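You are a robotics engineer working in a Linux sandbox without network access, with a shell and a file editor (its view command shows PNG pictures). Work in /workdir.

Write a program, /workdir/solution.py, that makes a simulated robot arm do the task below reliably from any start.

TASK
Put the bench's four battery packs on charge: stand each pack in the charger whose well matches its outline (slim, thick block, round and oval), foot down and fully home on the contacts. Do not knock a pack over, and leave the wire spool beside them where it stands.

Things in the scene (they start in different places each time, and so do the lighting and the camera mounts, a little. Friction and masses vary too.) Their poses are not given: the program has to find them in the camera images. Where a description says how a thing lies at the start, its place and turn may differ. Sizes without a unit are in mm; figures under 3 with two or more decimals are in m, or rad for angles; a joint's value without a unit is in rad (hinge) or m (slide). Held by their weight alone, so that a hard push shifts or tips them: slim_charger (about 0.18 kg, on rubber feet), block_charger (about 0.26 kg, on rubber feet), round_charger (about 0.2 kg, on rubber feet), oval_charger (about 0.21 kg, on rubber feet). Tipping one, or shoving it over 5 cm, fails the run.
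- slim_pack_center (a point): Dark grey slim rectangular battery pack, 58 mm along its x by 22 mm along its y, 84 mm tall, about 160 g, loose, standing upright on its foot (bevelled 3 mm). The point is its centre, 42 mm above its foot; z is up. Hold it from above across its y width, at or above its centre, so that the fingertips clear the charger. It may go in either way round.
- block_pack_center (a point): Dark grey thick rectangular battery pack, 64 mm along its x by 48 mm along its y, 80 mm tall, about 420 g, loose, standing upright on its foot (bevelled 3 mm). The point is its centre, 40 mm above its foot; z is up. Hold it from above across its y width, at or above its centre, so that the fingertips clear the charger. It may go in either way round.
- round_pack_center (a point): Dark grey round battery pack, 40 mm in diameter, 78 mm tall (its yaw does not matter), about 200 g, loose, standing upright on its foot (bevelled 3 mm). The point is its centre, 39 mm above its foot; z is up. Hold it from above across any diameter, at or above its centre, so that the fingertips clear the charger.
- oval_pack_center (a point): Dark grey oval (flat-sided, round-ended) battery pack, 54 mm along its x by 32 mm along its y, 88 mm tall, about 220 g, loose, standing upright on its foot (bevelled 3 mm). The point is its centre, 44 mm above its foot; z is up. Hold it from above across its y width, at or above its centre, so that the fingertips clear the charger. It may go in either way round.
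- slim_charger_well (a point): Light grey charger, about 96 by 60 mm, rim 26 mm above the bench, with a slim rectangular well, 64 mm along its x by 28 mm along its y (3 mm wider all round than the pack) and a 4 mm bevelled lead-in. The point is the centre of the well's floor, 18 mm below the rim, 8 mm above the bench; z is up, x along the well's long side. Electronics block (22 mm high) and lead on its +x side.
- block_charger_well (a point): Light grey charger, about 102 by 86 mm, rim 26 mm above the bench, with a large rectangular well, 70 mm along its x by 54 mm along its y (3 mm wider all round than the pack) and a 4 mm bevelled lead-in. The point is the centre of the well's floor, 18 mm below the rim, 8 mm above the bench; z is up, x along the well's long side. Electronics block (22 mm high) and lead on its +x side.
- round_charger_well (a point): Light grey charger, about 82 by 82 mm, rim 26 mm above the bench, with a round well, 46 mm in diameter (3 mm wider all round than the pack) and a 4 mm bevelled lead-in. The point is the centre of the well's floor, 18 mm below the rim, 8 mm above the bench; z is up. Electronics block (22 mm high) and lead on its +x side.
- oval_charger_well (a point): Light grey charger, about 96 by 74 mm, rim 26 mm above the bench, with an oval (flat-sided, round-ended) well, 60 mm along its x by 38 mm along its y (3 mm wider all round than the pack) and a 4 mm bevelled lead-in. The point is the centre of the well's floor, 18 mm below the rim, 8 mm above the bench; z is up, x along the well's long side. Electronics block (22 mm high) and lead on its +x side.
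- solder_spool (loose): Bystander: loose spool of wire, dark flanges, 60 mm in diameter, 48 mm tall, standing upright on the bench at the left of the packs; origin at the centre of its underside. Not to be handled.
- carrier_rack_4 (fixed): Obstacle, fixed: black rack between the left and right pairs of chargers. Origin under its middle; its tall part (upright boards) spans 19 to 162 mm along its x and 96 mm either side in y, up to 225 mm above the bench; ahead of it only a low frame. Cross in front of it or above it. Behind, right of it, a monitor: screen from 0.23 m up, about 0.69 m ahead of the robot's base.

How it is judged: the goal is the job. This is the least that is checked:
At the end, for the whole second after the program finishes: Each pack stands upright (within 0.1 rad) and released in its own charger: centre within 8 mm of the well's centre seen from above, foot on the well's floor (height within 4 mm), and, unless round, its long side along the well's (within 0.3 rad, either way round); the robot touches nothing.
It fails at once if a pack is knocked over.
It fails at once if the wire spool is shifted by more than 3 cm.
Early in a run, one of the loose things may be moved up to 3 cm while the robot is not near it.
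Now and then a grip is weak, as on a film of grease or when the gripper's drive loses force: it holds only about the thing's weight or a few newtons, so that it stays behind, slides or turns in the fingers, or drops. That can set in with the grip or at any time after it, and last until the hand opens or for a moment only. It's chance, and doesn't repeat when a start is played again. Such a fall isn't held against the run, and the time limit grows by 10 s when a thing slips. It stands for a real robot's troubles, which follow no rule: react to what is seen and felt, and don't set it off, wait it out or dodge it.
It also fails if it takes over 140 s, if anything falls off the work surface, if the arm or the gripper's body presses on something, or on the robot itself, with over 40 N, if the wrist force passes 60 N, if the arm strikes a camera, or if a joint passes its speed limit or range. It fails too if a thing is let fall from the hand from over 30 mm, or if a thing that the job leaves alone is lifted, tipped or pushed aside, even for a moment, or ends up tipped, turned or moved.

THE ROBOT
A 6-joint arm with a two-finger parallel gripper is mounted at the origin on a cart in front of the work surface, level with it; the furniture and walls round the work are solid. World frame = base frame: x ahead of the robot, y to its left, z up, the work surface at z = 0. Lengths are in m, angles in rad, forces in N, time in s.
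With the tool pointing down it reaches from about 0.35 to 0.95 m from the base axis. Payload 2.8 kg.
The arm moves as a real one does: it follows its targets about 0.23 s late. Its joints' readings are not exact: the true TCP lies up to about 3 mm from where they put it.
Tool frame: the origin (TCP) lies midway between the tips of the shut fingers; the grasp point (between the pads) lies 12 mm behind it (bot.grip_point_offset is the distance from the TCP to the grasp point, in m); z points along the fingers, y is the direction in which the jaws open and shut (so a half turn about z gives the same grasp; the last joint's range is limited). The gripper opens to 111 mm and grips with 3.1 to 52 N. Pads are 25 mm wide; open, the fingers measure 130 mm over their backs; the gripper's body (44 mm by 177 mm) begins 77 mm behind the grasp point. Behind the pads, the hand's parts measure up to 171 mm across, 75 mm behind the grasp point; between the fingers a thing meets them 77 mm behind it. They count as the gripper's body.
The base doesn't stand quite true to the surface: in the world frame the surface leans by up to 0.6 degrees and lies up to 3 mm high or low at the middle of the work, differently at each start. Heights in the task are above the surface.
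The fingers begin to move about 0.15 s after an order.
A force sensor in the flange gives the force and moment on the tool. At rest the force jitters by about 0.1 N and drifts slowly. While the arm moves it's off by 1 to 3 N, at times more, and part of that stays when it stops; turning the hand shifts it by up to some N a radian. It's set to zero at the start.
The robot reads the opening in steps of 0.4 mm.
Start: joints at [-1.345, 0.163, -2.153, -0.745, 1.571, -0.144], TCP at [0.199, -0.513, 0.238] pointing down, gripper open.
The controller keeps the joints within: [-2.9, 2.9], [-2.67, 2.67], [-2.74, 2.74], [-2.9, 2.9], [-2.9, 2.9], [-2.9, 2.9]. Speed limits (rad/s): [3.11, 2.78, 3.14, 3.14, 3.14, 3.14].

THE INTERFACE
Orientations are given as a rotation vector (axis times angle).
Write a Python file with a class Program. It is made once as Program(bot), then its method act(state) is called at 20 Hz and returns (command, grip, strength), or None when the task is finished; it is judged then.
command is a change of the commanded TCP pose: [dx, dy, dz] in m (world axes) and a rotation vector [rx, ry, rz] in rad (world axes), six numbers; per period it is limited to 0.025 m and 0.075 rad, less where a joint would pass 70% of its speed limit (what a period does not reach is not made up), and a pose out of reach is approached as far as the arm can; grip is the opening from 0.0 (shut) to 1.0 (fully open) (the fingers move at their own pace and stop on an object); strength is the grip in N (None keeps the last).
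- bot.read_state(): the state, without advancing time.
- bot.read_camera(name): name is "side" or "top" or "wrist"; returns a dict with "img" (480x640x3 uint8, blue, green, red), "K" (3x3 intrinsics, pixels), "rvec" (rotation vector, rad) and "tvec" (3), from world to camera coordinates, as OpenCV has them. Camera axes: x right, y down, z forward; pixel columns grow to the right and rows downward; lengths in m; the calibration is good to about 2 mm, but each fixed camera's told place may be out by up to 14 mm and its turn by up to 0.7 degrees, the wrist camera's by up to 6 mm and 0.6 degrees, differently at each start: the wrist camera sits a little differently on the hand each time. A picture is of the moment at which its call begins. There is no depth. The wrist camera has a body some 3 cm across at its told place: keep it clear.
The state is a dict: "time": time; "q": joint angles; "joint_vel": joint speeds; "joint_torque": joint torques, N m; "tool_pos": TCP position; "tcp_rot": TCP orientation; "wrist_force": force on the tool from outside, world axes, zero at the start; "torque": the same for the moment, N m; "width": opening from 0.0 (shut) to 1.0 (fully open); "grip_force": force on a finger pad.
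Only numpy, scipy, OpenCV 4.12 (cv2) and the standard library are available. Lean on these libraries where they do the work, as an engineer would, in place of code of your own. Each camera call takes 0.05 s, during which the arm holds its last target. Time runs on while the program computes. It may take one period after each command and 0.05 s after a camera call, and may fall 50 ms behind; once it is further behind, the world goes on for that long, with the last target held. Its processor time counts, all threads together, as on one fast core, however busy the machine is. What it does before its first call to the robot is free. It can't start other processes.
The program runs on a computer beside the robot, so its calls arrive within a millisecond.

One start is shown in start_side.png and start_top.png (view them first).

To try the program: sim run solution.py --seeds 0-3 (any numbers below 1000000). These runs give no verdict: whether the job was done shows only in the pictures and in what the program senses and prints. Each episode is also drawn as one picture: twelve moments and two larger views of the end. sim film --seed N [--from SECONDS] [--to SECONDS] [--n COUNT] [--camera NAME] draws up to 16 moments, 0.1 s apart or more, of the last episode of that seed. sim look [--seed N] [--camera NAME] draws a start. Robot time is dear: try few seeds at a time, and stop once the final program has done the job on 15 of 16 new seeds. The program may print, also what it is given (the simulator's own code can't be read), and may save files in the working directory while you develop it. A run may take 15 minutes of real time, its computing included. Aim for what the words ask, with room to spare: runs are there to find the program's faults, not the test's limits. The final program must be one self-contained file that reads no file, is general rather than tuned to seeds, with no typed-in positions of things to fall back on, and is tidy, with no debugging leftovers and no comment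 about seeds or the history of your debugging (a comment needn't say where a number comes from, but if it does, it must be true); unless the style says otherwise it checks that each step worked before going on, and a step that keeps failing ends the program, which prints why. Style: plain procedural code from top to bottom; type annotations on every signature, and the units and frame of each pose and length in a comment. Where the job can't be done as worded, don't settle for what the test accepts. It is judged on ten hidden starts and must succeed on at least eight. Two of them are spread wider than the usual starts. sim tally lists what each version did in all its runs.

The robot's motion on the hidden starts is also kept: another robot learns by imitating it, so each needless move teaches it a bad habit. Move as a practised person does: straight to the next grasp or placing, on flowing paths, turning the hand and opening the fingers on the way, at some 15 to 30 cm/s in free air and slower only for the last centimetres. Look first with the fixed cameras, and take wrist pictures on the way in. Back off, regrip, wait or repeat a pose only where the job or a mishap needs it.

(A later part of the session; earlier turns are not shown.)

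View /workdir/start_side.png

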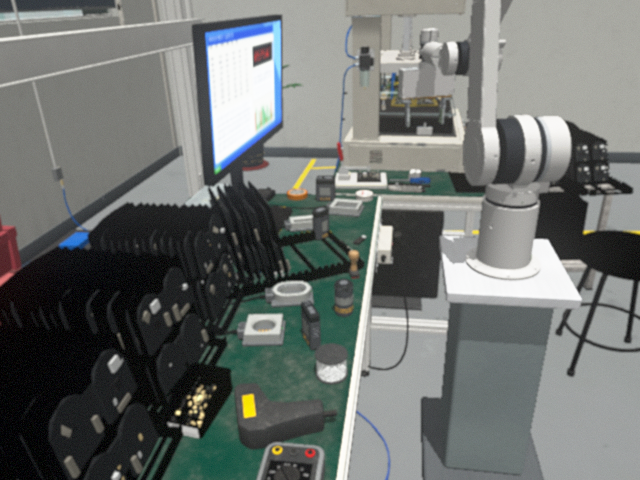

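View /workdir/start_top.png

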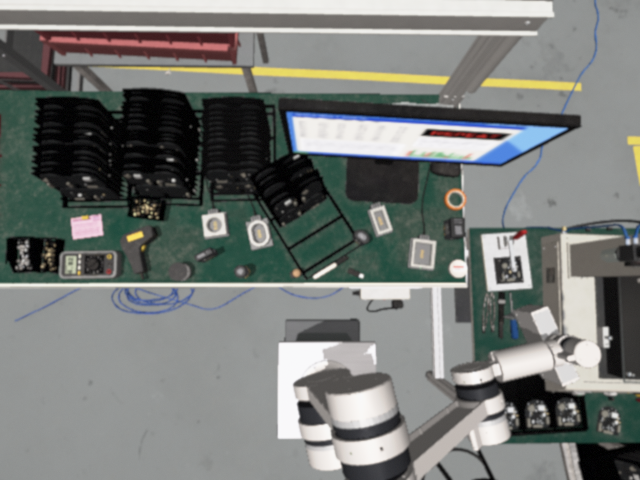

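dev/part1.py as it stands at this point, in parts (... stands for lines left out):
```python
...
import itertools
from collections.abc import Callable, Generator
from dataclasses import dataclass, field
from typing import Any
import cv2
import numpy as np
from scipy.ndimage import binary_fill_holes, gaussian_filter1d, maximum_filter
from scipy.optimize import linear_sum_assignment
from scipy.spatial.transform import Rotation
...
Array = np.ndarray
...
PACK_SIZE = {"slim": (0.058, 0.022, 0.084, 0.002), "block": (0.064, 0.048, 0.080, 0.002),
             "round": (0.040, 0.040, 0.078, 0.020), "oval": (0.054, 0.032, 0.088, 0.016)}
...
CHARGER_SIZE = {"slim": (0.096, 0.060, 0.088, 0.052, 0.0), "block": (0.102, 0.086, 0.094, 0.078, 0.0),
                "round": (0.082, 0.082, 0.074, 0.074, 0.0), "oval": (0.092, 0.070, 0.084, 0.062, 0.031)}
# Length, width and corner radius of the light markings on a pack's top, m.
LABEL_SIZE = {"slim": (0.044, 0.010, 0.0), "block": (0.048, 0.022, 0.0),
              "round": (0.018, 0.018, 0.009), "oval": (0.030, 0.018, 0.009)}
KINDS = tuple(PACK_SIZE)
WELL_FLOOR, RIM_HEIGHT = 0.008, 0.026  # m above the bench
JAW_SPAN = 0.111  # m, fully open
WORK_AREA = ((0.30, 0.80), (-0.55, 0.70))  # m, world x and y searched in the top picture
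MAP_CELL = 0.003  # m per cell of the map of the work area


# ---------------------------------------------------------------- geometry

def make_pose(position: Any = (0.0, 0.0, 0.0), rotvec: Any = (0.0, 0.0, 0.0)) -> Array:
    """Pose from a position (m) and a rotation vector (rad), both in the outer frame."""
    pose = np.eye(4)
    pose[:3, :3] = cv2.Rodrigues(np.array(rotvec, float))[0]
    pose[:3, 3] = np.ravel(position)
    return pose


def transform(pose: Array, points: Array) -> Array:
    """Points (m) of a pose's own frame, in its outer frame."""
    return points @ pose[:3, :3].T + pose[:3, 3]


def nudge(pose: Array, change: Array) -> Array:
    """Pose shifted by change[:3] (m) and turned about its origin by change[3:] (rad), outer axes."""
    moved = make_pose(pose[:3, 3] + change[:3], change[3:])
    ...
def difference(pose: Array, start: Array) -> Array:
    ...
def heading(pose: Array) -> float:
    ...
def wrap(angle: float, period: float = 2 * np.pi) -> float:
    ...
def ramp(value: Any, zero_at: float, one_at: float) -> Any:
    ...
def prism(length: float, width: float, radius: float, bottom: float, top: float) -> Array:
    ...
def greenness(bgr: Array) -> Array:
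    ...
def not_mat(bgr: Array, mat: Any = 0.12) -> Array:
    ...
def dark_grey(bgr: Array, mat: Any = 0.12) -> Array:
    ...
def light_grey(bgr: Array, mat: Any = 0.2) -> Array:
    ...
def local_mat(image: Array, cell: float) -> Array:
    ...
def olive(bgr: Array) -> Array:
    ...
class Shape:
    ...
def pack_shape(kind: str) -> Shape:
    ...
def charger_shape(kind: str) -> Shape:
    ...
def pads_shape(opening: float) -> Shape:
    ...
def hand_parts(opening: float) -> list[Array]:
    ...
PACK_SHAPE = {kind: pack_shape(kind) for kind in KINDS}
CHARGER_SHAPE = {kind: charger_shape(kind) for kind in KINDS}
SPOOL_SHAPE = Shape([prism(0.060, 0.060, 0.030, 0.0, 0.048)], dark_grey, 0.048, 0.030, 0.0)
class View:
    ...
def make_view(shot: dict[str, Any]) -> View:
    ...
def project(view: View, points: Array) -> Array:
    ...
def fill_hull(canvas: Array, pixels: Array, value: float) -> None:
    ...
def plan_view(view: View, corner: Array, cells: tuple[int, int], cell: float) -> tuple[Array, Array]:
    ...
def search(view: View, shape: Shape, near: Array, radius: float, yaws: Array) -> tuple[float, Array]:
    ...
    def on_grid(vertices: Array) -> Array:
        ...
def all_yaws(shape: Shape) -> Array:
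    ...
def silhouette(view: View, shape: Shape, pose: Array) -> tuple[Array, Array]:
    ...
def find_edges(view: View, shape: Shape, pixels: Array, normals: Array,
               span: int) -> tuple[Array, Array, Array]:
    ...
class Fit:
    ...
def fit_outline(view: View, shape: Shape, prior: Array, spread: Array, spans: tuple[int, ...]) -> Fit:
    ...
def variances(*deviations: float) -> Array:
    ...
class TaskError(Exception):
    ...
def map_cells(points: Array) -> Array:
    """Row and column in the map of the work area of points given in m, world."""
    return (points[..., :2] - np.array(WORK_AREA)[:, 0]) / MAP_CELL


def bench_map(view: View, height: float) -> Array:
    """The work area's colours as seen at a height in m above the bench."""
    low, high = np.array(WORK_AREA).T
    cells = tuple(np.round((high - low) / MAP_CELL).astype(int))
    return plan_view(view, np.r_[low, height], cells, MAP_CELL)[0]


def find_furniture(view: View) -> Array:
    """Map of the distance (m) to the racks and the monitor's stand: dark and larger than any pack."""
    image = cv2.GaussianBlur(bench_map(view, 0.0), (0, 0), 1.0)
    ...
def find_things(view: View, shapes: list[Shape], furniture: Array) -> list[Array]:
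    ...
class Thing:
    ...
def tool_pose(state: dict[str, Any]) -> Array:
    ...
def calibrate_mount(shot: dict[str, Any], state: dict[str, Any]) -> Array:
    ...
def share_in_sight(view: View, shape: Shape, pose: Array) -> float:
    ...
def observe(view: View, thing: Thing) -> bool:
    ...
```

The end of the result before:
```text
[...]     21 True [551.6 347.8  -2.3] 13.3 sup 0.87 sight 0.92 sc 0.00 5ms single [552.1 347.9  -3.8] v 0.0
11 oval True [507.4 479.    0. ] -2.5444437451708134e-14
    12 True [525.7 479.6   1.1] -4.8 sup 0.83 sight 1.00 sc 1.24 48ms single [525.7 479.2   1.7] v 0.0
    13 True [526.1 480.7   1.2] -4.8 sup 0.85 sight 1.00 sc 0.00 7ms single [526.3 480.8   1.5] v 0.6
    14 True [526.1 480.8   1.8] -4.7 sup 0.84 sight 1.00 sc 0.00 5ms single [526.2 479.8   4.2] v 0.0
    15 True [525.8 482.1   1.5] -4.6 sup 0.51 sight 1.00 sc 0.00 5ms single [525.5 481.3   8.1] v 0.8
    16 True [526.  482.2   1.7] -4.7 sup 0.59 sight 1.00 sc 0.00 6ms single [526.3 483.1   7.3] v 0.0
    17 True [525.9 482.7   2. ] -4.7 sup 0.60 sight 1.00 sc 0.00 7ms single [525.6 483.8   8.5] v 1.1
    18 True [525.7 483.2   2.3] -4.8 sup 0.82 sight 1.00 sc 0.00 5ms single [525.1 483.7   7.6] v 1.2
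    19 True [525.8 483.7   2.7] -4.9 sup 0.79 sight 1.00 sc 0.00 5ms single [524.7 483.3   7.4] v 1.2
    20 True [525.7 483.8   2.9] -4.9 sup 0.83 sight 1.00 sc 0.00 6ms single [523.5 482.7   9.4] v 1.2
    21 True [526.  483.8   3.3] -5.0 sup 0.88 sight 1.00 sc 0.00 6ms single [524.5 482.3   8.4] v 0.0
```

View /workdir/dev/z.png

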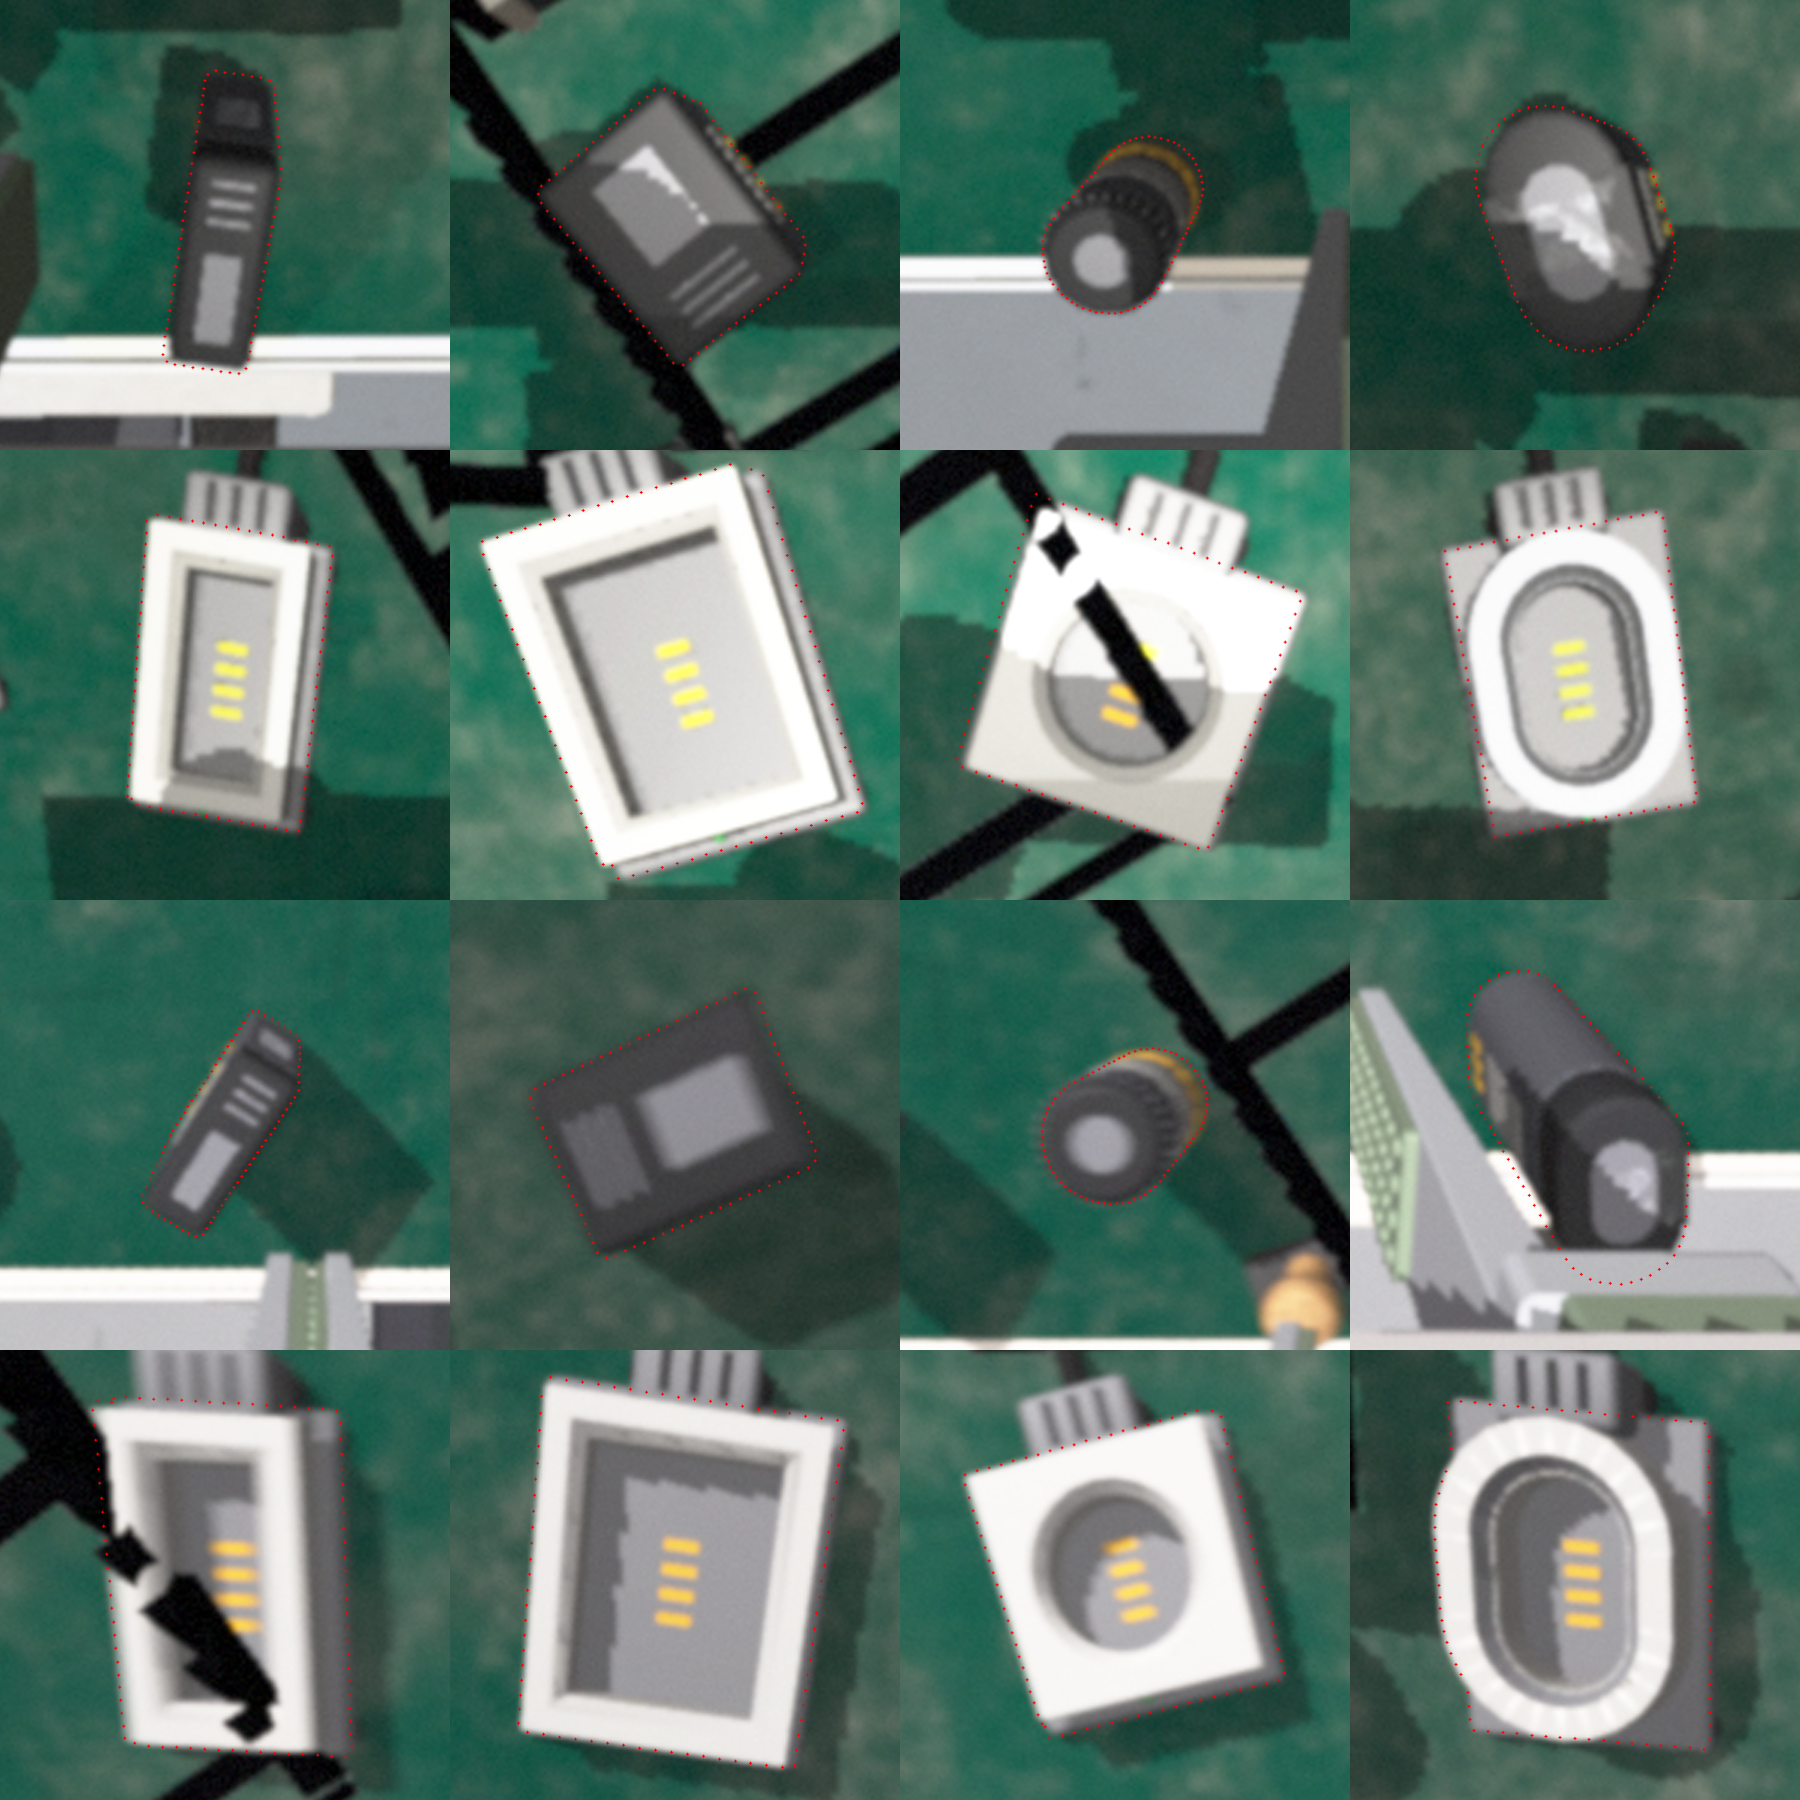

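```bash
cd /workdir; cat > dev/fk.py <<'E'
import pickle,numpy as np
from scipy.optimize import least_squares
top,pics,log=pickle.load(open('dev/sv5.pkl','rb'))
q=np.array([s['q'] for s,_ in log]);p=np.array([s['tool_pos'] for s,_ in log])
r=p[:,0]*np.cos(q[:,0])+p[:,1]*np.sin(q[:,0]); print('lat',(-p[:,0]*np.sin(q[:,0])+p[:,1]*np.cos(q[:,0])).mean())
a=q[:,1];b=q[:,1]-q[:,2]
A=np.r_[np.c_[np.sin(a),np.sin(b),np.ones(len(a)),0*a],np.c_[np.cos(a),np.cos(b),0*a,np.ones(len(a))]]
x=np.linalg.lstsq(A,np.r_[r,p[:,2]],rcond=None)[0];print(x,np.std(A@x-np.r_[r,p[:,2]]))
d=np.sqrt(x[0]**2+x[1]**2+2*x[0]*x[1]*np.cos(2.74));print(d,[(z,np.hypot(np.sqrt(d*d-(z-x[3])**2)+x[2],.079)) for z in(.04,.1,.165)])
E
python3 dev/fk.py
cat > dev/part2.py <<'E'


# ---------------------------------------------------------------- moving the hand
# A hand pose is [x, y, z, yaw, lean]: the TCP (m, world), the heading of tool x (rad, not wrapped)
# and the angle (rad) by which the hand leans away from its camera, about the jaws' axis.

Command = tuple[Array, float, float]
Steps = Generator[Command, None, Any]


@dataclass
class Job:
    bot: Any
    state: dict[str, Any]
    target: Array  # commanded hand pose
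    opening: float  # commanded, m
    mount: Array  # pose of the wrist camera, tool frame
    furniture: Array  # map of the distance to the racks, m
    packs: dict[str, Thing]
    chargers: dict[str, Thing]
    spool: Thing
    picture_time: float = 0.0  # s, of the last wrist picture


def hand_matrix(hand: Array) -> Array:
    """World pose of the tool at a hand pose."""
    pose = make_pose(hand[:3])
    pose[:3, :3] = Rotation.from_euler("ZYX", (hand[3], -hand[4], np.pi)).as_matrix()
    return pose


def send(job: Job, hand: Array) -> Steps:
    """Spend one period moving the target towards a hand pose, within the controller's limits."""
    change = hand - job.target
    shift, turn = np.linalg.norm(change[:3]), np.linalg.norm(change[3:])
    reached = job.target + change / max(1.0, shift / 0.0245, turn / 0.073, (shift / 0.4 + turn) / 0.105)
    command = difference(hand_matrix(reached), hand_matrix(job.target))
    job.target = reached
    yield command, float(np.clip(job.opening / JAW_SPAN, 0.0, 1.0)), GRIP_FORCE


def wait_until(job: Job, done: Callable[[], bool], limit: float) -> Steps:
    """Hold still until done() or for limit seconds; return whether it came true."""
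    end = job.state["time"] + limit
    while not done() and job.state["time"] < end:
        yield from send(job, job.target)
    return done()


def wrist_view(job: Job) -> View:
    """A wrist picture in the world frame, with the hand masked."""
    tool = tool_pose(job.state)
    view = make_view(job.bot.read_camera("wrist"))
    view.camera = view.camera @ job.told @ job.mount
    tool = view.camera @ np.linalg.inv(job.mount)
    for part in hand_parts(job.state["width"] * JAW_SPAN):
        fill_hull(view.clear, project(view, transform(tool, part)), 0)
    job.picture_time = job.state["time"]
    return view


def clearance(job: Job, points: Array) -> Array:
    """Distance (m) from world points to the racks, seen from above."""
    cells = np.round(map_cells(points)).astype(int)
    cells = np.clip(cells, 0, np.array(job.furniture.shape) - 1)
    return job.furniture[cells[..., 0], cells[..., 1]]


def crossing(job: Job, start: Array, end: Array) -> Array:
    """Points (x, y in m, world) from start to end, bowed towards the robot to pass the racks."""
    line = np.linspace(start[:2], end[:2], 60)
    ends = clearance(job, line[[0, -1]])
    distance = np.linalg.norm(line[:, None] - line[[0, -1]], axis=2)
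    wanted = np.minimum(RACK_BERTH, (ends - 0.006 + 0.3 * distance).min(axis=1))
    shifts = np.arange(0.0, 0.2, MAP_CELL)
    free = clearance(job, line[:, None] - shifts[:, None] * (1.0, 0.0)) >= wanted[:, None]
    needed = shifts[free.argmax(axis=1)]
    bow = needed
    for _ in range(25):
        bow = np.maximum(needed, gaussian_filter1d(bow, 4.0))
        bow[[0, -1]] = 0.0
    return line - bow[:, None] * (1.0, 0.0)


def resample(path: Array) -> Array:
    """Hand poses (or their leading coordinates) evenly spaced PATH_STEP apart along a path."""
    run = np.r_[0.0, np.cumsum(np.linalg.norm(np.diff(path * METRIC[:path.shape[1]], axis=0), axis=1))]
    stations = np.linspace(0.0, run[-1], max(round(run[-1] / PATH_STEP), 2) + 1)
    return np.column_stack([np.interp(stations, run, column) for column in path.T])


def route(job: Job, start: Array, end: Array, height: float) -> Array:
    """Hand poses from start up to height (m), across and down to end, turning on the way."""
    across = crossing(job, start, end)
    corners = np.vstack([start[:3], np.c_[across, np.linspace(max(start[2], height), max(end[2], height), len(across))], end[:3]])
    line = resample(corners)
    margin = min(60, len(line) - 1)
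    padded = np.pad(line, ((margin, margin), (0, 0)), mode="reflect", reflect_type="odd")
    line = gaussian_filter1d(padded, ROUNDING / PATH_STEP, axis=0)[margin:-margin]
    aloft = np.cumsum(ramp(line[:, 2], min(height, line[:, 2].max()) - 0.045, height)) 
    share = aloft / aloft[-1] if aloft[-1] > 0 else np.linspace(0.0, 1.0, len(line))
    return resample(np.c_[line, start[3:] + share[:, None] * (end - start)[3:]])


def speed_limits(path: Array, creep: float) -> Array:
    """Speed (m/s) allowed along a path: less in bends, and CREEP_SPEED over its last creep metres."""
    bend = np.linalg.norm(np.gradient(np.gradient(path[:, :3], axis=0), axis=0), axis=1) / PATH_STEP ** 2
    limits = np.minimum(SPEED, np.sqrt(ACCELERATION / (gaussian_filter1d(bend, 3.0) + 1e-6)))
    left = np.arange(len(path))[::-1] * PATH_STEP
    limits = np.minimum(limits, CREEP_SPEED + 4.0 * np.maximum(left - creep, 0.0))
    for index in range(len(path) - 2, -1, -1):
        limits[index] = min(limits[index], np.sqrt(limits[index + 1] ** 2 + 2 * ACCELERATION * PATH_STEP))
    return limits


def travel(job: Job, goal: Callable[[], Array], watch: Callable[[], str | None],
           ready: Callable[[], bool], gate: float, creep: float = 0.0, height: float = CRUISE_HEIGHT) -> Steps:
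    """Move to the hand pose goal(), which may shift on the way.

    The hand comes no nearer than gate (m) above the goal unless ready() and lined up.  watch() is
    called every period and ends the move by naming what it noticed.  Returns that, or "arrived".
    """
    path = route(job, job.target, goal(), height)
    limits, last = speed_limits(path, creep), len(path) - 1
    moved = np.cumsum(np.linalg.norm(np.gradient(path, axis=0) * METRIC * (1, 1, 0.05, 1, 1), axis=1))
    blend = ramp(moved / moved[-1], 0.0, 0.9)
    place, speed, waited = 0.0, 0.0, 0.0
    correction, clock = np.zeros(5), job.state["time"] - PERIOD
    while True:
        noticed = watch()
        if noticed:
            return noticed
        now = max(job.state["time"], job.picture_time + PERIOD)
        elapsed, clock = min(now - clock, 2 * PERIOD), now
        error = (goal() - path[-1]) * blend[round(place)] - correction
        correction += error * min(elapsed / 0.15, 0.15 * elapsed / (np.linalg.norm(error * METRIC) + 1e-9))
        speed = min(speed + ACCELERATION * elapsed, limits[round(place)])
        to_gate = (last - place) * PATH_STEP - gate
        if to_gate > -0.005 and not (ready() and np.linalg.norm(error * METRIC) < 0.004 + 0.3 * to_gate):
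            speed = min(speed, np.sqrt(ACCELERATION * max(to_gate, 0.0)))
            waited += elapsed * (speed < 0.01)
            if waited > 1.5:
                return "unseen"
        place = min(place + speed * elapsed / PATH_STEP, last)
        hand = np.array([np.interp(place, np.arange(last + 1), column) for column in path.T]) + correction
        yield from send(job, hand)
        if place == last and np.allclose(job.target, hand):
            return "arrived"


# ---------------------------------------------------------------- choosing grasps

@dataclass
class Plan:
    kind: str
    pick: Array  # hand pose
    put: Array  # hand pose
    cost: float  # about m of travel


def hand_on(pose: Array, height: float, yaw: float, lean: float) -> Array:
    """Hand pose with the pads' middle on the axis of a world pose and the TCP height (m) above it."""
    ahead = PAD_MIDDLE * np.sin(lean) * np.array([np.cos(yaw), np.sin(yaw)])
    return np.r_[pose[:2, 3] + ahead, pose[2, 3] + height, yaw, lean]


def aligned_yaw(thing: Thing, kind: str, yaw: float) -> float:
    """The hand's yaw (rad) nearest to the given one that lies along a pack or a well."""
    return yaw if kind == "round" else yaw + wrap(heading(thing.pose) - yaw, np.pi)


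def awkwardness(job: Job, hand: Array, kind: str) -> float:
    """Penalty for a hand pose near the racks, the other things, or the arm's limits."""
    tool = hand_matrix(hand)
    wrist = transform(tool, np.array([0.0, 0.0, -0.3]))
    radius = np.hypot(wrist[0], wrist[1])
    last_joint = np.arctan2(wrist[1], wrist[0]) - np.arcsin(0.079 / radius) - hand[3]
    body = np.array([(x, y, -0.089) for x in (-0.022, 0.022) for y in (-0.088, 0.0, 0.088)])
    reach = PACK_SIZE[kind][1] / 2 + FINGER_GAP + 0.005
    fingers = transform(tool, np.array([(x, y, 0.0) for x in (-0.008, 0.008) for y in (-reach, reach)]))
    others = [job.spool] + [pack for name, pack in job.packs.items() if name != kind]
    room = min(np.linalg.norm(fingers[:, :2] - other.pose[:2, 3], axis=1).min() - other.shape.reach
               for other in others)
    shortfalls = [0.1 * (abs(last_joint) - 2.65), 0.37 - radius, 0.015 - room,
                  0.030 - clearance(job, (tool @ job.mount)[:3, 3]),
                  0.015 - clearance(job, transform(tool, body)).min()]
    return 60.0 * float(np.maximum(shortfalls, 0.0).sum())


def plan_grasp(job: Job, kind: str, start: Array) -> Plan:
    """The hand poses at a pack and at its charger that need the least turning from start."""
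    pack, charger = job.packs[kind], job.chargers[kind]
    height = pack.shape.height / 2 + 0.002
    plans = []
    for lean in (0.0, 0.15, 0.3):
        options = []
        for thing, level in ((pack, height), (charger, height + WELL_FLOOR)):
            if kind == "round":
                yaws = start[3] + np.arange(-10, 11) * np.pi / 8
            else:
                yaws = heading(thing.pose) + np.arange(-1, 2) * np.pi
            hands = [hand_on(thing.pose, level, yaw, lean) for yaw in yaws if abs(yaw) < 3.6]
            options.append([(hand, awkwardness(job, hand, kind)) for hand in hands])
        for (pick, pick_penalty), (put, put_penalty) in itertools.product(*options):
            effort = np.linalg.norm((pick - start) * METRIC) + np.linalg.norm((put - pick) * METRIC)
            plans.append(Plan(kind, pick, put, effort + pick_penalty + put_penalty + lean + 0.05 * abs(put[3])))
    return min(plans, key=lambda plan: plan.cost)


def working_order(job: Job) -> tuple[str, ...]:
    """The order of the packs with the least empty-handed travel."""
    def empty_travel(order: tuple[str, ...]) -> float:
        starts = [job.target[:2]] + [job.chargers[kind].pose[:2, 3] for kind in order]
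        return sum(np.linalg.norm(job.packs[kind].pose[:2, 3] - start) for kind, start in zip(order, starts))

    return min(itertools.permutations(KINDS), key=empty_travel)


# ---------------------------------------------------------------- the job

def picture_due(job: Job) -> bool:
    return job.state["time"] - job.picture_time > PICTURE_INTERVAL - 0.01


def pick_up(job: Job, plan: Plan) -> Steps:
    kind, pack = plan.kind, job.packs[plan.kind]
    width, height = PACK_SIZE[kind][1], pack.shape.height / 2 + 0.002

    def goal() -> Array:
        return hand_on(pack.pose, height, aligned_yaw(pack, kind, plan.pick[3]), plan.pick[4])

    def watch() -> None:
        if job.state["tool_pos"][2] > 0.11:
            job.opening = width + 2 * FINGER_GAP
        if picture_due(job):
            view = wrist_view(job)
            if job.state["tool_pos"][2] > pack.pose[2, 3] + pack.shape.height - 0.01:
                observe(view, pack)

    outcome = yield from travel(job, goal, watch, lambda: pack.spread is not None, height + 0.012)
    print(kind, "pick", outcome, job.state["time"], goal().round(4), job.state["tool_pos"].round(4))
    if outcome != "arrived":
        raise TaskError("unseen")
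    job.opening = 0.0
    yield from wait_until(job, lambda: job.state["grip_force"] > 0.7 * GRIP_FORCE, 1.2)
    print("  gripped", job.state["time"], job.state["width"] * JAW_SPAN, job.state["grip_force"], job.state["tool_pos"].round(4))


def put_down(job: Job, plan: Plan) -> Steps:
    kind, pack, charger = plan.kind, job.packs[plan.kind], job.chargers[plan.kind]
    height = job.state["tool_pos"][2] - pack.pose[2, 3]
    held = np.linalg.inv(tool_pose(job.state)) @ pack.pose
    forces = []

    def goal() -> Array:
        return hand_on(charger.pose, height + WELL_FLOOR - 0.008, aligned_yaw(charger, kind, plan.put[3]), plan.put[4])

    def watch() -> str | None:
        above = job.state["tool_pos"][2] - goal()[2]
        near = np.linalg.norm(job.state["tool_pos"][:2] - goal()[:2]) < 0.012
        force = job.state["wrist_force"][2]
        if near and above < 0.05 and len(forces) > 5 and force > np.median(forces[-12:]) + 4.0:
            return "contact"
        forces.append(force)
        if picture_due(job) and not (near and above < 0.035):
            view = wrist_view(job)
            tool = view.camera @ np.linalg.inv(job.mount)
            fill_hull(view.clear, project(view, transform(tool @ held, pack.shape.parts[0] * (1.1, 1.1, 1.0))), 0)
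            observe(view, charger)
        return None

    outcome = yield from travel(job, goal, watch, lambda: charger.spread is not None, 0.045, 0.011)
    print(kind, "put", outcome, job.state["time"], goal().round(4), job.state["tool_pos"].round(4), job.target.round(4), job.state["wrist_force"].round(1))
    if outcome == "unseen":
        raise TaskError("unseen")
    job.opening = PACK_SIZE[kind][1] + 2 * FINGER_GAP
    yield from send(job, np.r_[job.target[:2], job.state["tool_pos"][2], job.target[3:]])
    yield from wait_until(job, lambda: job.state["width"] * JAW_SPAN > PACK_SIZE[kind][1] + 0.006, 1.0)
    pack.pose = tool_pose(job.state) @ held


def survey(bot: Any) -> Job:
    state = bot.read_state()
    top, wrist = make_view(bot.read_camera("top")), bot.read_camera("wrist")
    furniture = find_furniture(top)
    shapes = [*PACK_SHAPE.values(), SPOOL_SHAPE]
    *packs, spool = map(Thing, shapes, find_things(top, shapes, furniture))
    shapes = list(CHARGER_SHAPE.values())
    chargers = map(Thing, shapes, find_things(top, shapes, furniture))
    hand = np.r_[state["tool_pos"], heading(tool_pose(state)), 0.0]
    job = Job(bot, state, hand, JAW_SPAN, calibrate_mount(wrist, state), furniture,
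               dict(zip(KINDS, packs)), dict(zip(KINDS, chargers)), spool)
    job.told = np.linalg.inv(make_view(wrist).camera) @ tool_pose(state)
    return job


def charge_all(job: Job) -> Steps:
    yield from send(job, job.target)
    for kind in working_order(job):
        plan = plan_grasp(job, kind, job.target)
        print(kind, plan.pick.round(3), plan.put.round(3), plan.cost)
        yield from pick_up(job, plan)
        yield from put_down(job, plan)
    end = job.target + (0, 0, 0.08, 0, 0)
    yield from travel(job, lambda: end, lambda: (wrist_view(job) and None) if picture_due(job) else None, lambda: True, 0.0, 0.0, 0.0)
    yield from wait_until(job, lambda: False, 0.3)


class Program:
    def __init__(self, bot: Any) -> None:
        self.job = survey(bot)
        self.steps = charge_all(self.job)

    def act(self, state: dict[str, Any]) -> Command | None:
        self.job.state = state
        try:
            return next(self.steps, None)
        except TaskError as error:
            print(f"Stopped: {error}")
            return None
E
python3 - <<'E'
s=open('dev/part1.py').read()
s=s.replace('''map of the work area

''','''map of the work area

PERIOD = 0.05  # s
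PICTURE_INTERVAL = 0.2  # s between wrist pictures
SPEED, CREEP_SPEED = 0.26, 0.02  # m/s
ACCELERATION = 0.8  # m/s^2
METRIC = np.array([1.0, 1.0, 1.0, 0.24, 0.24])  # m of path per m or rad of a hand pose
PATH_STEP, ROUNDING = 0.002, 0.028  # m: spacing of a path's points, and smoothing of its corners
CRUISE_HEIGHT = 0.165  # m of the TCP: a carried pack clears the others, the gripper's body the racks
RACK_BERTH = 0.085  # m kept between the TCP and the racks when passing
FINGER_GAP = 0.012  # m between each open finger and the pack
PAD_MIDDLE = 0.020  # m behind the TCP
GRIP_FORCE = 35.0  # N

''',1)
open('dev/part1.py','w').write(s)
E
cat > dev/logger.py <<'E'

import pickle as _pk, os as _os, time as _tm
_P=Program
class _Bot:
    def __init__(s,b,f): s.b=b;s.f=f
    def read_state(s): return s.b.read_state()
    def read_camera(s,n):
        c=s.b.read_camera(n); _pk.dump(('cam',n,c),s.f); return c
class Program:
    def __init__(s,bot):
        s.f=open('/workdir/dev/log_%d.pkl'%_os.getpid(),'wb',buffering=0); print('LOG',_os.getpid())
        _pk.dump(('st',bot.read_state(),None,None),s.f)
        s.p=_P(_Bot(bot,s.f))
    def act(s,st):
        _pk.dump(('st',st,None,None),s.f)
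        r=s.p.act(st)
        j=getattr(s.p,'job',None)
        if j is not None: _pk.dump(('cmd',r,j.target.copy(),{k:t.pose for k,t in j.packs.items()},{k:t.pose for k,t in j.chargers.items()}),s.f)
        return r
E
cat > dev/go.sh <<'E'
#!/bin/bash
# usage: go.sh source seeds
cd /workdir; cat $1 dev/logger.py > dev/run.py; sim run dev/run.py --seeds $2 > dev/out.txt; cat dev/out.txt
python3 - <<'P'
import re,os
seed=None
for l in open('/workdir/dev/out.txt'):
    m=re.match(r'seed (\d+):',l)
    if m: seed=m.group(1)
    m=re.search(r'LOG (\d+)',l)
    if m: os.rename(f'/workdir/dev/log_{m.group(1)}.pkl',f'/workdir/dev/L{seed}.pkl')
P
E
chmod +x dev/go.sh; cat dev/part1.py dev/part2.py > dev/all.py; df -h /workdir | tail -1; dev/go.sh dev/all.py 11
```

```text
lat 0.0791091350583529
[0.41541749 0.35174275 0.21933762 0.06777071] 0.0011960479946707602
0.1652428920560508 [(0.04, np.float64(0.39030877969648914)), (0.1, np.float64(0.3895026339144066)), (0.165, np.float64(0.3616809927662349))]
/dev/vda        252G  2.0G   80G   3% /
seed 11: ran (8.16 s, 0.36 s of it while the program computed)
  peaks (forces smoothed over 0.04 s; joint_speed as a share of its limit): {'wrist_N': 6.59, 'joint_speed': 0.28}
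  printed:
    LOG 1432
    block [ 0.499 -0.36   0.042 -1.309  0.15 ] [ 0.51  -0.224  0.05  -0.262  0.15 ] 0.8410545817352271
    block pick arrived 2.8083 [ 0.5177 -0.359   0.0387 -1.3726  0.15  ] [ 0.5162 -0.3573  0.047 ]
      gripped 3.2083 0.047897260273972606 34.961771965026855 [ 0.518  -0.3593  0.0406]
    block put unseen 6.8083 [ 0.5101 -0.2238  0.0438 -0.2618  0.15  ] [ 0.5102 -0.2242  0.0879] [ 0.5101 -0.2238  0.0872 -0.2618  0.15  ] [ 1.4  0.9 -3.8]
    Stopped: unseen
seed 11 drawn, picture: /workdir/pics/film_15_11.png
1 run
```

```bash
cd /workdir; cat > dev/lg.py <<'E'
import sys,pickle,numpy as np,cv2
sys.path.insert(0,'/workdir/dev')
def load(s):
    f=open(f'/workdir/dev/L{s}.pkl','rb');S=[];W=[];T=[];C=[]
    try:
        while 1:
            r=pickle.load(f)
            if r[0]=='st': S.append(r[1])
            elif r[0]=='cmd': C.append((S[-1],)+r[1:])
            elif r[1]=='wrist': W.append((S[-1],r[2]))
            else: T.append((S[-1],r[1],r[2]))
    except (EOFError,pickle.UnpicklingError): pass
    return S,W,T,C
def sheet(ims,n=4,name='z'):
    ims=ims+[ims[0]*0]*(-len(ims)%n)
    cv2.imwrite(f'/workdir/dev/{name}.png',np.vstack([np.hstack(ims[i:i+n]) for i in range(0,len(ims),n)]))
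if __name__=='__main__':
    S,W,T,C=load(sys.argv[1]);a,b=map(float,sys.argv[2:4])
    W=[w for w in W if a<=w[0]['time']<=b]; W=W[::-(-len(W)//16)]
    ims=[]
    for st,c in W:
        im=cv2.resize(c['img'][:400],None,fx=.75,fy=.75,interpolation=cv2.INTER_AREA);cv2.putText(im,'%.2f z%.3f'%(st['time'],st['tool_pos'][2]),(5,20),0,.6,(0,0,255),2);ims.append(im)
    sheet(ims)
    if len(sys.argv)>4:
        np.set_printoptions(precision=1,suppress=True,linewidth=200)
        for st,r,t,_,_ in C:
            if a<=st['time']<=b: print('%.2f'%st['time'],t[:3]*1000,'%.2f'%t[3],st['tool_pos']*1000,st['wrist_force'],st['torque']*100,'w%.1f g%.1f'%(st['width']*111,st['grip_force']))
E
python3 dev/lg.py 11 1.5 6 p
cat > dev/fk.py <<'E'
from lg import *
from scipy.optimize import least_squares
from scipy.spatial.transform import Rotation as Ro
S=load(11)[0]+[s for s,_ in pickle.load(open('dev/sv5.pkl','rb'))[2]]
q=np.array([s['q'] for s in S]);p=np.array([s['tool_pos'] for s in S]);zt=Ro.from_rotvec([s['tcp_rot'] for s in S]).as_matrix()[:,:,2]
def f(x):
    w=p-x[5]*zt;r=w[:,0]*np.cos(q[:,0])+w[:,1]*np.sin(q[:,0]);l=-w[:,0]*np.sin(q[:,0])+w[:,1]*np.cos(q[:,0])
    a=q[:,1];b=a-q[:,2];c=b+q[:,3]
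    return np.r_[x[0]*np.sin(a)+x[1]*np.sin(b+x[7])+x[2]*np.sin(c)+x[6]-r,x[0]*np.cos(a)+x[1]*np.cos(b+x[7])+x[2]*np.cos(c)+x[3]-w[:,2],l-x[4]]
r=least_squares(f,[.4,.35,.2,.3,.08,.3,0,0]);print(r.x.round(4),r.fun.std())
E
python3 dev/fk.py
```

View /workdir/dev/z.png

```text
1.51 [ 428.5 -401.7  183.3] -1.29 [ 343.2 -441.7  205.9] [-0.1 -0.2  0.2] [ 0.2  5.1 -0.6] w71.8 g0.0
1.61 [ 444.7 -394.   179.4] -1.30 [ 368.5 -427.1  197.2] [-2.4 -0.5  0.4] [ 9.8 -3.5 -1.2] w71.8 g0.0
1.66 [ 457.  -388.2  176.4] -1.31 [ 380.6 -420.9  193.2] [-1.4  0.8  0.6] [ 5.1  1.6 -0.6] w71.8 g0.0
1.71 [ 478.3 -377.9  170.3] -1.32 [ 393.2 -415.4  190.2] [-2.3  0.1  0.1] [ 4.3  4.3 -1.3] w71.8 g0.0
1.81 [ 493.3 -370.7  164.7] -1.33 [ 420.2 -403.6  184.3] [0.7 0.7 1.7] [ 5.9 -5.6 -1.1] w71.8 g0.0
1.86 [ 502.9 -366.1  158.9] -1.34 [ 432.  -397.7  180.9] [-1.4 -0.2  0.3] [ 6.8  2.4 -0.5] w71.8 g0.0
1.91 [ 514.2 -360.7  144.2] -1.35 [ 444.  -392.1  177.9] [ 0.1 -0.2 -0.5] [ 5.5  5.2 -0.5] w71.8 g0.0
2.01 [ 517.  -359.3  135.3] -1.35 [ 469.5 -380.6  171.2] [ 0.3 -0.7  0.5] [ 8.7 -5.7 -0.7] w71.8 g0.0
2.06 [ 518.7 -358.4  124.3] -1.35 [ 480.  -375.2  166.4] [-0.5  0.3  0.8] [ 9.4 -1.6 -0.6] w71.8 g0.0
2.11 [ 519.4 -358.    99.8] -1.36 [ 489.5 -370.7  161.4] [0.1 1.  2.9] [ 7.6 -2.5  0. ] w71.8 g0.0
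2.21 [ 519.5 -358.    85.8] -1.36 [ 503.9 -363.6  147.3] [0.8 0.1 0.3] [ 8.8 -4.6  0.5] w71.8 g0.0
2.26 [ 519.5 -358.    75.2] -1.36 [ 508.3 -361.   138.7] [-0.7  0.9  0.5] [11.8 -1.1  0.7] w71.8 g0.0
2.31 [ 518.6 -358.5   58.3] -1.36 [ 511.9 -359.7  129.9] [-0.4 -0.7  1.6] [10.2 -0.4 -1.2] w71.8 g0.0
2.41 [ 518.5 -358.6   53.4] -1.36 [ 515.8 -358.2  107.2] [ 0.9 -1.8  2.1] [ 8.5 -2.3  0.2] w71.8 g0.0
2.46 [ 518.4 -358.6   49.6] -1.37 [ 516.  -357.2   94.9] [ 0.3 -0.2  1. ] [ 9.6  0.  -0.4] w71.8 g0.0
2.51 [ 517.9 -358.8   43. ] -1.37 [ 516.1 -356.7   84.1] [-0.7  0.7  1.4] [9.8 1.4 0.6] w71.8 g0.0
2.61 [ 517.8 -358.9   41.2] -1.37 [ 515.7 -356.3   65.6] [-0.8  1.1  0.9] [8.5 0.7 0.4] w71.8 g0.0
2.66 [ 517.8 -358.9   39.8] -1.37 [ 515.3 -356.    58.6] [0.3 0.4 0.7] [8.9 0.9 0.8] w71.8 g0.0
2.71 [ 517.7 -358.9   38.7] -1.37 [ 515.2 -356.1   53.5] [-0.8  0.4 -0. ] [11.   2.1 -1.3] w71.8 g0.0
2.81 [ 517.7 -358.9   38.7] -1.37 [ 516.2 -357.3   47. ] [ 1.2 -0.2  1.1] [ 8.   0.8 -0.1] w71.8 g0.0
2.86 [ 517.7 -358.9   38.7] -1.37 [ 516.7 -357.8   44.8] [0.1 0.1 1. ] [8.1 1.3 0.3] w71.8 g0.0
2.91 [ 517.7 -358.9   38.7] -1.37 [ 517.  -358.2   43.2] [-0.5  0.8  1.4] [ 8.1  0.9 -0.2] w71.8 g0.0
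2.96 [ 517.7 -358.9   38.7] -1.37 [ 517.3 -358.5   42.2] [-0.5  0.5  1.2] [9.6 1.  0.3] w71.8 g0.0
3.01 [ 517.7 -358.9   38.7] -1.37 [ 517.5 -358.8   41.5] [-0.2  1.   0.9] [ 9.2  1.6 -0. ] w69.5 g0.0
3.06 [ 517.7 -358.9   38.7] -1.37 [ 517.7 -359.    41.1] [-0.3  1.1  0.9] [ 8.9  1.3 -0.1] w64.3 g0.0
3.11 [ 517.7 -358.9   38.7] -1.37 [ 517.8 -359.1   40.8] [-0.5  0.7  0.8] [ 9.6  1.5 -1.6] w58.7 g0.0
3.16 [ 517.7 -358.9   38.7] -1.37 [ 517.9 -359.2   40.7] [-0.7  0.8  0.7] [9.3 0.9 0.5] w52.7 g0.0
3.21 [ 517.7 -358.9   46.7] -1.37 [ 518.  -359.3   40.6] [-2.4  2.2  3.6] [37.4 24.6 -2.5] w47.9 g35.0
3.31 [ 517.7 -358.9   52.7] -1.37 [ 518.2 -359.5   40.6] [-2.6  2.4  5.9] [31.2 44.1 -5.7] w47.9 g35.0
3.36 [ 517.7 -358.9   60.7] -1.37 [ 518.2 -359.6   40.6] [-2.4  2.2  5.6] [29.4 42.2 -3.5] w47.9 g35.0
3.41 [ 517.7 -358.9   84.7] -1.37 [ 518.2 -359.5   40.6] [-0.5  0.1 -1.7] [10.9  2.7  0.2] w47.9 g35.0
3.51 [ 517.7 -358.9   97.7] -1.37 [ 517.6 -359.1   43.3] [-1.8 -0.3 -4.7] [29.1 10.9 -1.5] w47.9 g35.0
3.56 [ 517.7 -358.7  110.7] -1.37 [ 518.1 -359.5   48.4] [-1.3  0.6 -5.1] [24.1  4.7 -0.3] w47.9 g35.0
3.61 [ 517.4 -356.5  135.1] -1.35 [ 518.8 -360.    56.2] [-0.2 -0.6 -5.6] [23.4  2.4 -0.3] w47.9 g35.0
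3.71 [ 517.2 -354.4  143.2] -1.32 [ 520.  -361.1   78.9] [-1.4  1.9 -4.6] [26.2  7.1 -0.5] w47.9 g35.0
3.76 [ 516.9 -351.5  149.3] -1.28 [ 520.9 -361.8   91.7] [-0.1  1.5 -4. ] [17.  -3.   1.3] w47.9 g35.0
3.81 [ 516.2 -344.4  156.3] -1.21 [ 520.9 -361.8  103.7] [-0.   0.5 -6.6] [22.6  1.4 -1. ] w47.9 g35.0
3.91 [ 515.5 -337.5  160.3] -1.15 [ 520.4 -360.8  127.6] [ 0.3  1.9 -5.3] [19.8  5.6 -1.3] w47.9 g35.0
3.96 [ 514.9 -331.7  162.1] -1.10 [ 520.6 -359.6  137.8] [ 0.7  1.4 -2.8] [12.9  1.7  0.1] w47.9 g35.0
4.01 [ 514.  -322.   163.5] -1.03 [ 520.5 -357.1  145.5] [ 1.   0.2 -4.7] [12.6  2.9 -0.6] w47.9 g35.0
4.11 [ 513.1 -312.6  164.4] -0.96 [ 519.2 -348.7  155.7] [-0.9 -0.7 -4.6] [25.9  9.  -0.1] w47.9 g35.0
4.16 [ 512.6 -306.   164.7] -0.91 [ 518.6 -344.4  159.3] [ 0.1 -1.3 -5.9] [18.1  9.3 -0.1] w47.9 g35.0
4.21 [ 511.8 -295.5  164.8] -0.84 [ 517.9 -339.4  161.6] [-1.2 -1.  -4.4] [11.8  4.  -0.3] w47.9 g35.0
4.31 [ 511.1 -285.9  164.8] -0.77 [ 515.1 -325.8  162.2] [-0.2  0.9 -7. ] [31.4 18.2 -0.1] w47.9 g35.0
4.36 [ 510.7 -279.2  164.7] -0.73 [ 514.4 -319.9  163. ] [ 2.3  0.2 -5.2] [20.6 13.9  0.3] w47.9 g35.0
4.41 [ 510.3 -268.8  164.3] -0.65 [ 514.  -314.   163.9] [ 0.6 -0.7 -3.8] [11.  10.4  0.5] w47.9 g35.0
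4.51 [ 509.9 -259.4  163.5] -0.59 [ 512.9 -300.2  164.4] [-0.5  0.9 -3.9] [25.2 14.8  1.4] w47.9 g35.0
4.56 [ 509.8 -253.2  162.5] -0.54 [ 512.5 -294.   164.5] [-1.  -0.8 -5.2] [17.9 16.3 -0.2] w47.9 g35.0
4.61 [ 509.7 -244.2  159.6] -0.47 [ 512.2 -287.7  164.7] [-1.  -0.1 -4.9] [11.4 14.9 -0.3] w47.9 g35.0
4.71 [ 509.7 -236.3  155.2] -0.40 [ 511.6 -273.9  164.1] [-0.1  0.4 -4.5] [21.4 18.1  1.8] w47.9 g35.0
4.76 [ 509.8 -231.9  150.2] -0.35 [ 511.3 -267.8  163.6] [ 0.   1.5 -5.2] [15.  19.8  0.4] w47.9 g35.0
4.81 [ 510.  -226.5  135.8] -0.28 [ 511.4 -261.9  163.1] [ 0.3  0.9 -4. ] [ 9.7 19.8  0.3] w47.9 g35.0
4.91 [ 510.  -224.9  126.1] -0.26 [ 511.7 -250.   161.2] [ 0.   1.2 -5.4] [20.4 21.5  2.3] w47.9 g35.0
4.96 [ 510.1 -224.3  117.5] -0.26 [ 512.2 -245.3  160.4] [ 1.8 -0.7 -4.1] [15.5 23.9  1.2] w47.9 g35.0
5.01 [ 510.1 -223.9  102.4] -0.26 [ 513.2 -241.4  158.4] [ 0.9 -0.9 -3. ] [12.7 18.8  1.9] w47.9 g35.0
5.11 [ 510.1 -223.8   97.2] -0.26 [ 513.9 -235.1  146.2] [-0.1  1.5 -2.3] [11.4 18.   1.6] w47.9 g35.0
5.16 [ 510.1 -223.8   93.1] -0.26 [ 513.4 -232.7  137.7] [ 1.3  1.8 -4.4] [15.2 27.8  2.3] w47.9 g35.0
5.21 [ 510.1 -223.8   87.2] -0.26 [ 513.3 -231.1  129.7] [ 0.7  1.7 -5.2] [11.6 25.   0.4] w47.9 g35.0
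5.31 [ 510.1 -223.8   87.2] -0.26 [ 512.9 -229.1  113.8] [ 0.7  1.  -4.3] [ 7.4 21.4  1.8] w47.9 g35.0
5.36 [ 510.1 -223.8   87.2] -0.26 [ 512.4 -228.3  107. ] [ 1.5  0.9 -5.3] [10.4 26.3  0.5] w47.9 g35.0
5.41 [ 510.1 -223.8   87.2] -0.26 [ 512.2 -227.9  101.9] [ 1.1  0.  -4.4] [ 6.1 25.   0.5] w47.9 g35.0
5.51 [ 510.1 -223.8   87.2] -0.26 [ 511.9 -226.8   95. ] [ 2.   1.2 -5. ] [ 6.5 22.8  1.2] w47.9 g35.0
5.56 [ 510.1 -223.8   87.2] -0.26 [ 511.5 -226.3   92.8] [ 1.5  0.8 -4.6] [ 8.3 24.7 -0.9] w47.9 g35.0
5.61 [ 510.1 -223.8   87.2] -0.26 [ 511.2 -225.8   91.5] [ 1.   0.2 -4.1] [ 7.9 24.5 -0.2] w47.9 g35.0
5.71 [ 510.1 -223.8   87.2] -0.26 [ 511.1 -225.4   90.5] [ 1.6 -0.1 -4.4] [ 6.9 23.   0.4] w47.9 g35.0
5.76 [ 510.1 -223.8   87.2] -0.26 [ 511.  -225.2   90.3] [ 2.2 -0.3 -4.1] [ 5.8 22.9 -0.9] w47.9 g35.0
5.81 [ 510.1 -223.8   87.2] -0.26 [ 511.  -225.1   90. ] [ 1.9 -0.2 -4.1] [ 5.6 23.3 -0. ] w47.9 g35.0
5.91 [ 510.1 -223.8   87.2] -0.26 [ 510.7 -224.8   89.3] [ 2.4  0.3 -4. ] [ 6.  22.9  0.7] w47.9 g35.0
5.96 [ 510.1 -223.8   87.2] -0.26 [ 510.6 -224.6   89. ] [ 2.1 -0.1 -3.9] [ 6.6 23.2 -0.6] w47.9 g35.0
[ 0.4161  0.3506  0.2192  0.2974  0.0791  0.2319 -0.      0.    ] 1.9418134088712624e-11
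```

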